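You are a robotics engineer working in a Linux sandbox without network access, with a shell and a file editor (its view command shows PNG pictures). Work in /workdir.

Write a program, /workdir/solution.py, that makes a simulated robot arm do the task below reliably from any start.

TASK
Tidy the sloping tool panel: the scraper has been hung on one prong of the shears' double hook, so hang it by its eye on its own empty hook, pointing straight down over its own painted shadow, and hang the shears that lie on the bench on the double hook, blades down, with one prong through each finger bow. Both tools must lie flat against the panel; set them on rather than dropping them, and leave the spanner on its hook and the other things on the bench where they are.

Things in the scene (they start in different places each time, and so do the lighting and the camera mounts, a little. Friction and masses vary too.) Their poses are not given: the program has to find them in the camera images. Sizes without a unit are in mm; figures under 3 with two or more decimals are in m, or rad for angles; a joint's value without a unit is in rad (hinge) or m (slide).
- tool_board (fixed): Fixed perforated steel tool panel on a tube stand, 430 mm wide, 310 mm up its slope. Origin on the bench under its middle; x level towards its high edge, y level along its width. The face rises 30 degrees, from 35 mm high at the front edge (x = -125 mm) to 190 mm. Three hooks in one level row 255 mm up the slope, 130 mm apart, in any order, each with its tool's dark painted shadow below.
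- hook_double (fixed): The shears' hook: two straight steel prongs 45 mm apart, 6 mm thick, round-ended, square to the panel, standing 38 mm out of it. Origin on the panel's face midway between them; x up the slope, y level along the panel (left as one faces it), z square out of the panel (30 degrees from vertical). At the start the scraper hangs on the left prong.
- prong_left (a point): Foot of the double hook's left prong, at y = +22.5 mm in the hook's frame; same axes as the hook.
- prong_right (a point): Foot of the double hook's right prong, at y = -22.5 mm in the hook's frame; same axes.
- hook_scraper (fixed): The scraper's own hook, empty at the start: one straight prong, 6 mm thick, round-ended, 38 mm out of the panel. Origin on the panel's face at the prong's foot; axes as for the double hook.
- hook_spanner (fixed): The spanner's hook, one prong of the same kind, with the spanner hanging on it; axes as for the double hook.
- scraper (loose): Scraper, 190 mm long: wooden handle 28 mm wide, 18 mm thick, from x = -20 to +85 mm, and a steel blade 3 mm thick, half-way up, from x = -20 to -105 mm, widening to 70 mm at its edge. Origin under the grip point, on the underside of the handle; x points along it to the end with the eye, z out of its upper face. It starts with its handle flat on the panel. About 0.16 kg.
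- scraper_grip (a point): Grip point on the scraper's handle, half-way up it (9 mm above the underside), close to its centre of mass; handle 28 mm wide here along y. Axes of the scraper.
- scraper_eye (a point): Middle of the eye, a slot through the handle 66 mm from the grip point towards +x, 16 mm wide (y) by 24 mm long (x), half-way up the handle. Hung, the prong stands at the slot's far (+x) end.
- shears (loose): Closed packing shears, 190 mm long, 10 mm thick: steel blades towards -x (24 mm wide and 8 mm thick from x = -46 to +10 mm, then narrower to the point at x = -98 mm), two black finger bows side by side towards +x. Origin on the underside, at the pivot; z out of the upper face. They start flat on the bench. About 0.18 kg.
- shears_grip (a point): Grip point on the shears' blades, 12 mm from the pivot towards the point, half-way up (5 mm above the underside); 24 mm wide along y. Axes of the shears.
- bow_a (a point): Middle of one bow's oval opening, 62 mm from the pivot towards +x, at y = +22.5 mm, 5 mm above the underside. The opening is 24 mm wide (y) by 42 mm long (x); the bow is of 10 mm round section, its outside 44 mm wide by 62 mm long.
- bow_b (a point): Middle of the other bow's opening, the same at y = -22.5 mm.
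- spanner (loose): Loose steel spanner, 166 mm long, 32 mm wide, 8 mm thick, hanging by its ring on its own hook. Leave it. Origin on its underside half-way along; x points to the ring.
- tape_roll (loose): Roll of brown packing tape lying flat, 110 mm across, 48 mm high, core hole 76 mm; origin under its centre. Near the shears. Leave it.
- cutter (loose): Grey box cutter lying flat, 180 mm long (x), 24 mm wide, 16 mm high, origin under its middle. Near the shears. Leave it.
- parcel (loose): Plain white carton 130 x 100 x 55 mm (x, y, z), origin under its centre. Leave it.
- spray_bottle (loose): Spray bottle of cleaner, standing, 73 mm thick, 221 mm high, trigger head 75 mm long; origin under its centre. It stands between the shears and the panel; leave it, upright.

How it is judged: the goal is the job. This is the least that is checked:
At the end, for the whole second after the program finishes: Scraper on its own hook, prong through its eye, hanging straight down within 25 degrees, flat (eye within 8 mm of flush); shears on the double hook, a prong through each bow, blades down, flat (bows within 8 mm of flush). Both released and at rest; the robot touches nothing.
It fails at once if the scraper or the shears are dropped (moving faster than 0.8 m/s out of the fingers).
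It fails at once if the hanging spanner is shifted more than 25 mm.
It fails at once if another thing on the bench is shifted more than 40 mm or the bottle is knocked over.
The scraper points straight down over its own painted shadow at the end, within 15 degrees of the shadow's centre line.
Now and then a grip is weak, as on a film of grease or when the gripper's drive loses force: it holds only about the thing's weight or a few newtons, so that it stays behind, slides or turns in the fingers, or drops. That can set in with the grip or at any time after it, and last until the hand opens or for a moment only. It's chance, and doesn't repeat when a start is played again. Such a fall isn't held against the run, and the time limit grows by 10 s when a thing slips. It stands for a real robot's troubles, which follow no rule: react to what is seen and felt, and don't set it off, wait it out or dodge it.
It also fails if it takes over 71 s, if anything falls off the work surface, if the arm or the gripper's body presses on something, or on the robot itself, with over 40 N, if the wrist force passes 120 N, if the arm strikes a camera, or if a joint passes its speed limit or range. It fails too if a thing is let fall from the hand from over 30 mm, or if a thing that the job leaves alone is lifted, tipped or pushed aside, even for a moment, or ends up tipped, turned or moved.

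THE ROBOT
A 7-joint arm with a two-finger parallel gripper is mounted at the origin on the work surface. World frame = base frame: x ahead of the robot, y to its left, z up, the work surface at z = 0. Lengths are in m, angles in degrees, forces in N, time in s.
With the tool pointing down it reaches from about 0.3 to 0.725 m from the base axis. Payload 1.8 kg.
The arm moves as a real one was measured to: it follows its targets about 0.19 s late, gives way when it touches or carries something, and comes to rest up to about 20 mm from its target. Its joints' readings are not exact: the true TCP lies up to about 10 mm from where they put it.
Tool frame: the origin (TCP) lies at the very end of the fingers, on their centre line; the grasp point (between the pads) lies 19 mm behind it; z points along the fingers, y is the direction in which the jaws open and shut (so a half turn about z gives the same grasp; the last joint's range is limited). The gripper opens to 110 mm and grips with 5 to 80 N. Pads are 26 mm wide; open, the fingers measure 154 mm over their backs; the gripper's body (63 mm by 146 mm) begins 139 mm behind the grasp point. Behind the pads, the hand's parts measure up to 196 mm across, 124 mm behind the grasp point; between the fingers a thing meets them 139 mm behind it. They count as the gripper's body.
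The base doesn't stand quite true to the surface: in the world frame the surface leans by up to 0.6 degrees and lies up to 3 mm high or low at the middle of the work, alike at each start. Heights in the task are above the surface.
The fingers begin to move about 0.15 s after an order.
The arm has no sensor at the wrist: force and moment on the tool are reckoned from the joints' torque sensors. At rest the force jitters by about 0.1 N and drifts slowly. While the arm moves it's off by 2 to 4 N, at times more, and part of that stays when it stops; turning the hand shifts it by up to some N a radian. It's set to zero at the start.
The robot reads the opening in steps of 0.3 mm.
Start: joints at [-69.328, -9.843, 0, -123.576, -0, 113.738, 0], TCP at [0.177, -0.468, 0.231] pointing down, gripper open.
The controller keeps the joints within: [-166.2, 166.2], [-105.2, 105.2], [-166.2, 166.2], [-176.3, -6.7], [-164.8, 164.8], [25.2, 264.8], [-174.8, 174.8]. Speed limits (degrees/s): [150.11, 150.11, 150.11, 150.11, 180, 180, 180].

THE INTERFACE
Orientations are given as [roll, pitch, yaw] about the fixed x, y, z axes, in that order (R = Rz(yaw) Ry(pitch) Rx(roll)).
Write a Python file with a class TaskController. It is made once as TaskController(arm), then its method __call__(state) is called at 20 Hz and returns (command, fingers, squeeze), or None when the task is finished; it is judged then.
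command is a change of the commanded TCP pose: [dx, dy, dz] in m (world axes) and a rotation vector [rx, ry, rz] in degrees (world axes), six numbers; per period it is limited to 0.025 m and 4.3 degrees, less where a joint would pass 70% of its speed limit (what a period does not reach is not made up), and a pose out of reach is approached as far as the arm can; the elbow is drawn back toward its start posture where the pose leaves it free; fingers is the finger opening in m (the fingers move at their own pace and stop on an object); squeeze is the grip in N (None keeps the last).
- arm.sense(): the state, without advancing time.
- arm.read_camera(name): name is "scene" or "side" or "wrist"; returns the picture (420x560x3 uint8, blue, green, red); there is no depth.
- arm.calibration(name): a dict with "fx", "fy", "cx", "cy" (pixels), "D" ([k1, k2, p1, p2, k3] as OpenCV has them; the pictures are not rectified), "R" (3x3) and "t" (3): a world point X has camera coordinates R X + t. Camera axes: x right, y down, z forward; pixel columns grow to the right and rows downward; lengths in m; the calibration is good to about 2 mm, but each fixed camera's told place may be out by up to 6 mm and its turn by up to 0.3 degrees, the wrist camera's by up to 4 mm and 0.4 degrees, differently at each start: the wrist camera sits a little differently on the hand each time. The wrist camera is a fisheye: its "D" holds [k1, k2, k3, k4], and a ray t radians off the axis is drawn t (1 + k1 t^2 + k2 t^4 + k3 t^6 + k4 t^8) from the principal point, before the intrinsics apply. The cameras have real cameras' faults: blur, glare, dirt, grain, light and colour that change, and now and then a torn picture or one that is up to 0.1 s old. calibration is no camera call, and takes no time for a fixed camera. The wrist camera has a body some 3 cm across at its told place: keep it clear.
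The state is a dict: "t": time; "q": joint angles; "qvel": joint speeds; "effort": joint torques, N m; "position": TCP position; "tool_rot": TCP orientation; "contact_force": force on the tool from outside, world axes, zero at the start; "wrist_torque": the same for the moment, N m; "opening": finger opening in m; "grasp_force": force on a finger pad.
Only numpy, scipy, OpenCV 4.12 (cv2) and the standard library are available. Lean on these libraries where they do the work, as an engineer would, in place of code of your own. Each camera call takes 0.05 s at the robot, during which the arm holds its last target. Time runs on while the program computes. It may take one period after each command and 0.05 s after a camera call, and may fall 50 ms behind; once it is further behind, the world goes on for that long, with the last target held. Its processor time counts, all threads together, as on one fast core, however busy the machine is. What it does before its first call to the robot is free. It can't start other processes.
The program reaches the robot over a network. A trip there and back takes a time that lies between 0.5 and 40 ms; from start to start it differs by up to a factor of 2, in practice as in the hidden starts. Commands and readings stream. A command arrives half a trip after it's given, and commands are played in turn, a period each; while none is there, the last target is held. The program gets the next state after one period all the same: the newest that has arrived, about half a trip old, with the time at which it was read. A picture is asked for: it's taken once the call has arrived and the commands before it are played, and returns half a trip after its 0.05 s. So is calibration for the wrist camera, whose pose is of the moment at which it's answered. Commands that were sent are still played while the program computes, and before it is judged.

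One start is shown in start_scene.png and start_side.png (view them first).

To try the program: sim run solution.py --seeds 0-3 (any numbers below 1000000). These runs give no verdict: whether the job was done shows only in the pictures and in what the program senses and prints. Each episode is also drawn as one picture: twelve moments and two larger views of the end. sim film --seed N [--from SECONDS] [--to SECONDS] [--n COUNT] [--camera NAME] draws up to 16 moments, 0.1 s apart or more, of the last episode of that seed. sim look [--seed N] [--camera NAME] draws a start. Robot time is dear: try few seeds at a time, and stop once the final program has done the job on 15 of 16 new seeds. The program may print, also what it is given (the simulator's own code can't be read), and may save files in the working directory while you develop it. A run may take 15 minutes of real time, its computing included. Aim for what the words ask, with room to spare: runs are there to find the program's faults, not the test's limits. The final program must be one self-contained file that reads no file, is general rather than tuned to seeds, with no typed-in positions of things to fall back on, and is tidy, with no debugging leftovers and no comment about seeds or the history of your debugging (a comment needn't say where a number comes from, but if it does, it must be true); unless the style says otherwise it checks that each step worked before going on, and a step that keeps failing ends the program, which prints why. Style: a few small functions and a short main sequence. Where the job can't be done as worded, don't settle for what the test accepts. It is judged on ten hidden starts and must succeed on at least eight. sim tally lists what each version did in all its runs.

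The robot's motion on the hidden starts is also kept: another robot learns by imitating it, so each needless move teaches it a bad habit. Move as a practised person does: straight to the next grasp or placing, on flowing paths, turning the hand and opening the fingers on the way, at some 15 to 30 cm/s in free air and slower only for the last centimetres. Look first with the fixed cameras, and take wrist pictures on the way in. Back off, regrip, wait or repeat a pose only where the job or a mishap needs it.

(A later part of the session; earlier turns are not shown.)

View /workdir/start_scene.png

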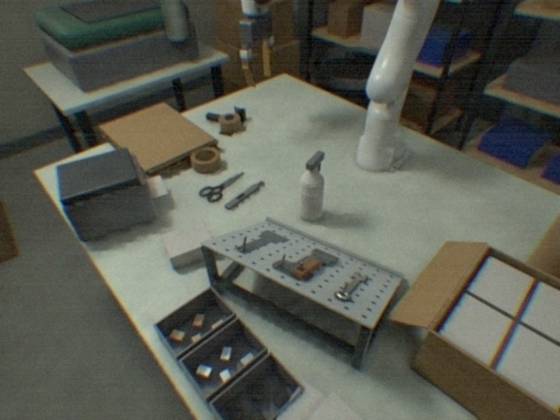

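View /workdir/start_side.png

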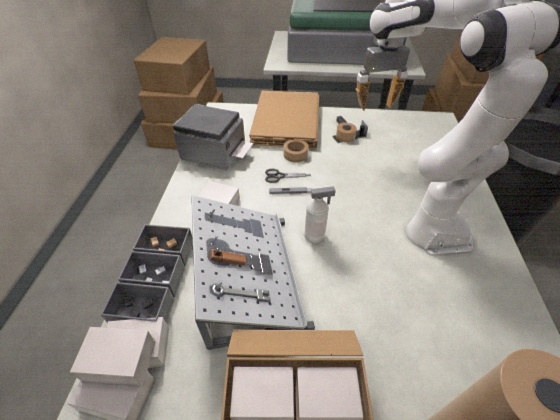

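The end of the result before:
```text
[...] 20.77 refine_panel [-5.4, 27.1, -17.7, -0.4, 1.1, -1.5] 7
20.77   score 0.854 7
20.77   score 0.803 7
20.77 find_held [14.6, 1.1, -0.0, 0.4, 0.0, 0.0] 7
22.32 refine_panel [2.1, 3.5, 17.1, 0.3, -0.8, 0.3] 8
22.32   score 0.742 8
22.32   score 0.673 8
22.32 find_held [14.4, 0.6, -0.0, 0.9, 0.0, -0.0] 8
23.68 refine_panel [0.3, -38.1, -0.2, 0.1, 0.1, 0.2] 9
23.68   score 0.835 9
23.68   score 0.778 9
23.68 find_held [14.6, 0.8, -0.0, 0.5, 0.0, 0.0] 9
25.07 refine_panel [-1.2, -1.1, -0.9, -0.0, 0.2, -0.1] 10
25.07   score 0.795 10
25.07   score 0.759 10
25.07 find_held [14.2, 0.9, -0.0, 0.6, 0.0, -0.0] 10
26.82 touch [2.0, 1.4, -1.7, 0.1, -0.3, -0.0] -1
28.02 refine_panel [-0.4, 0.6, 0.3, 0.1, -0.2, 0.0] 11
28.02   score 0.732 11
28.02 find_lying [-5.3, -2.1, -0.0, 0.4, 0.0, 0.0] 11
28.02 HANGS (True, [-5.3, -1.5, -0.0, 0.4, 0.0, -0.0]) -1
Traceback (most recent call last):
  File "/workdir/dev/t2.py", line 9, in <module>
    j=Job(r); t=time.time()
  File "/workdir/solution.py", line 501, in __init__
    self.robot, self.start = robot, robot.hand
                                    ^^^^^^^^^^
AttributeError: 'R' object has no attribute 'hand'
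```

View /workdir/pics/w5.png

View /workdir/pics/w4.png

View /workdir/pics/p3.png

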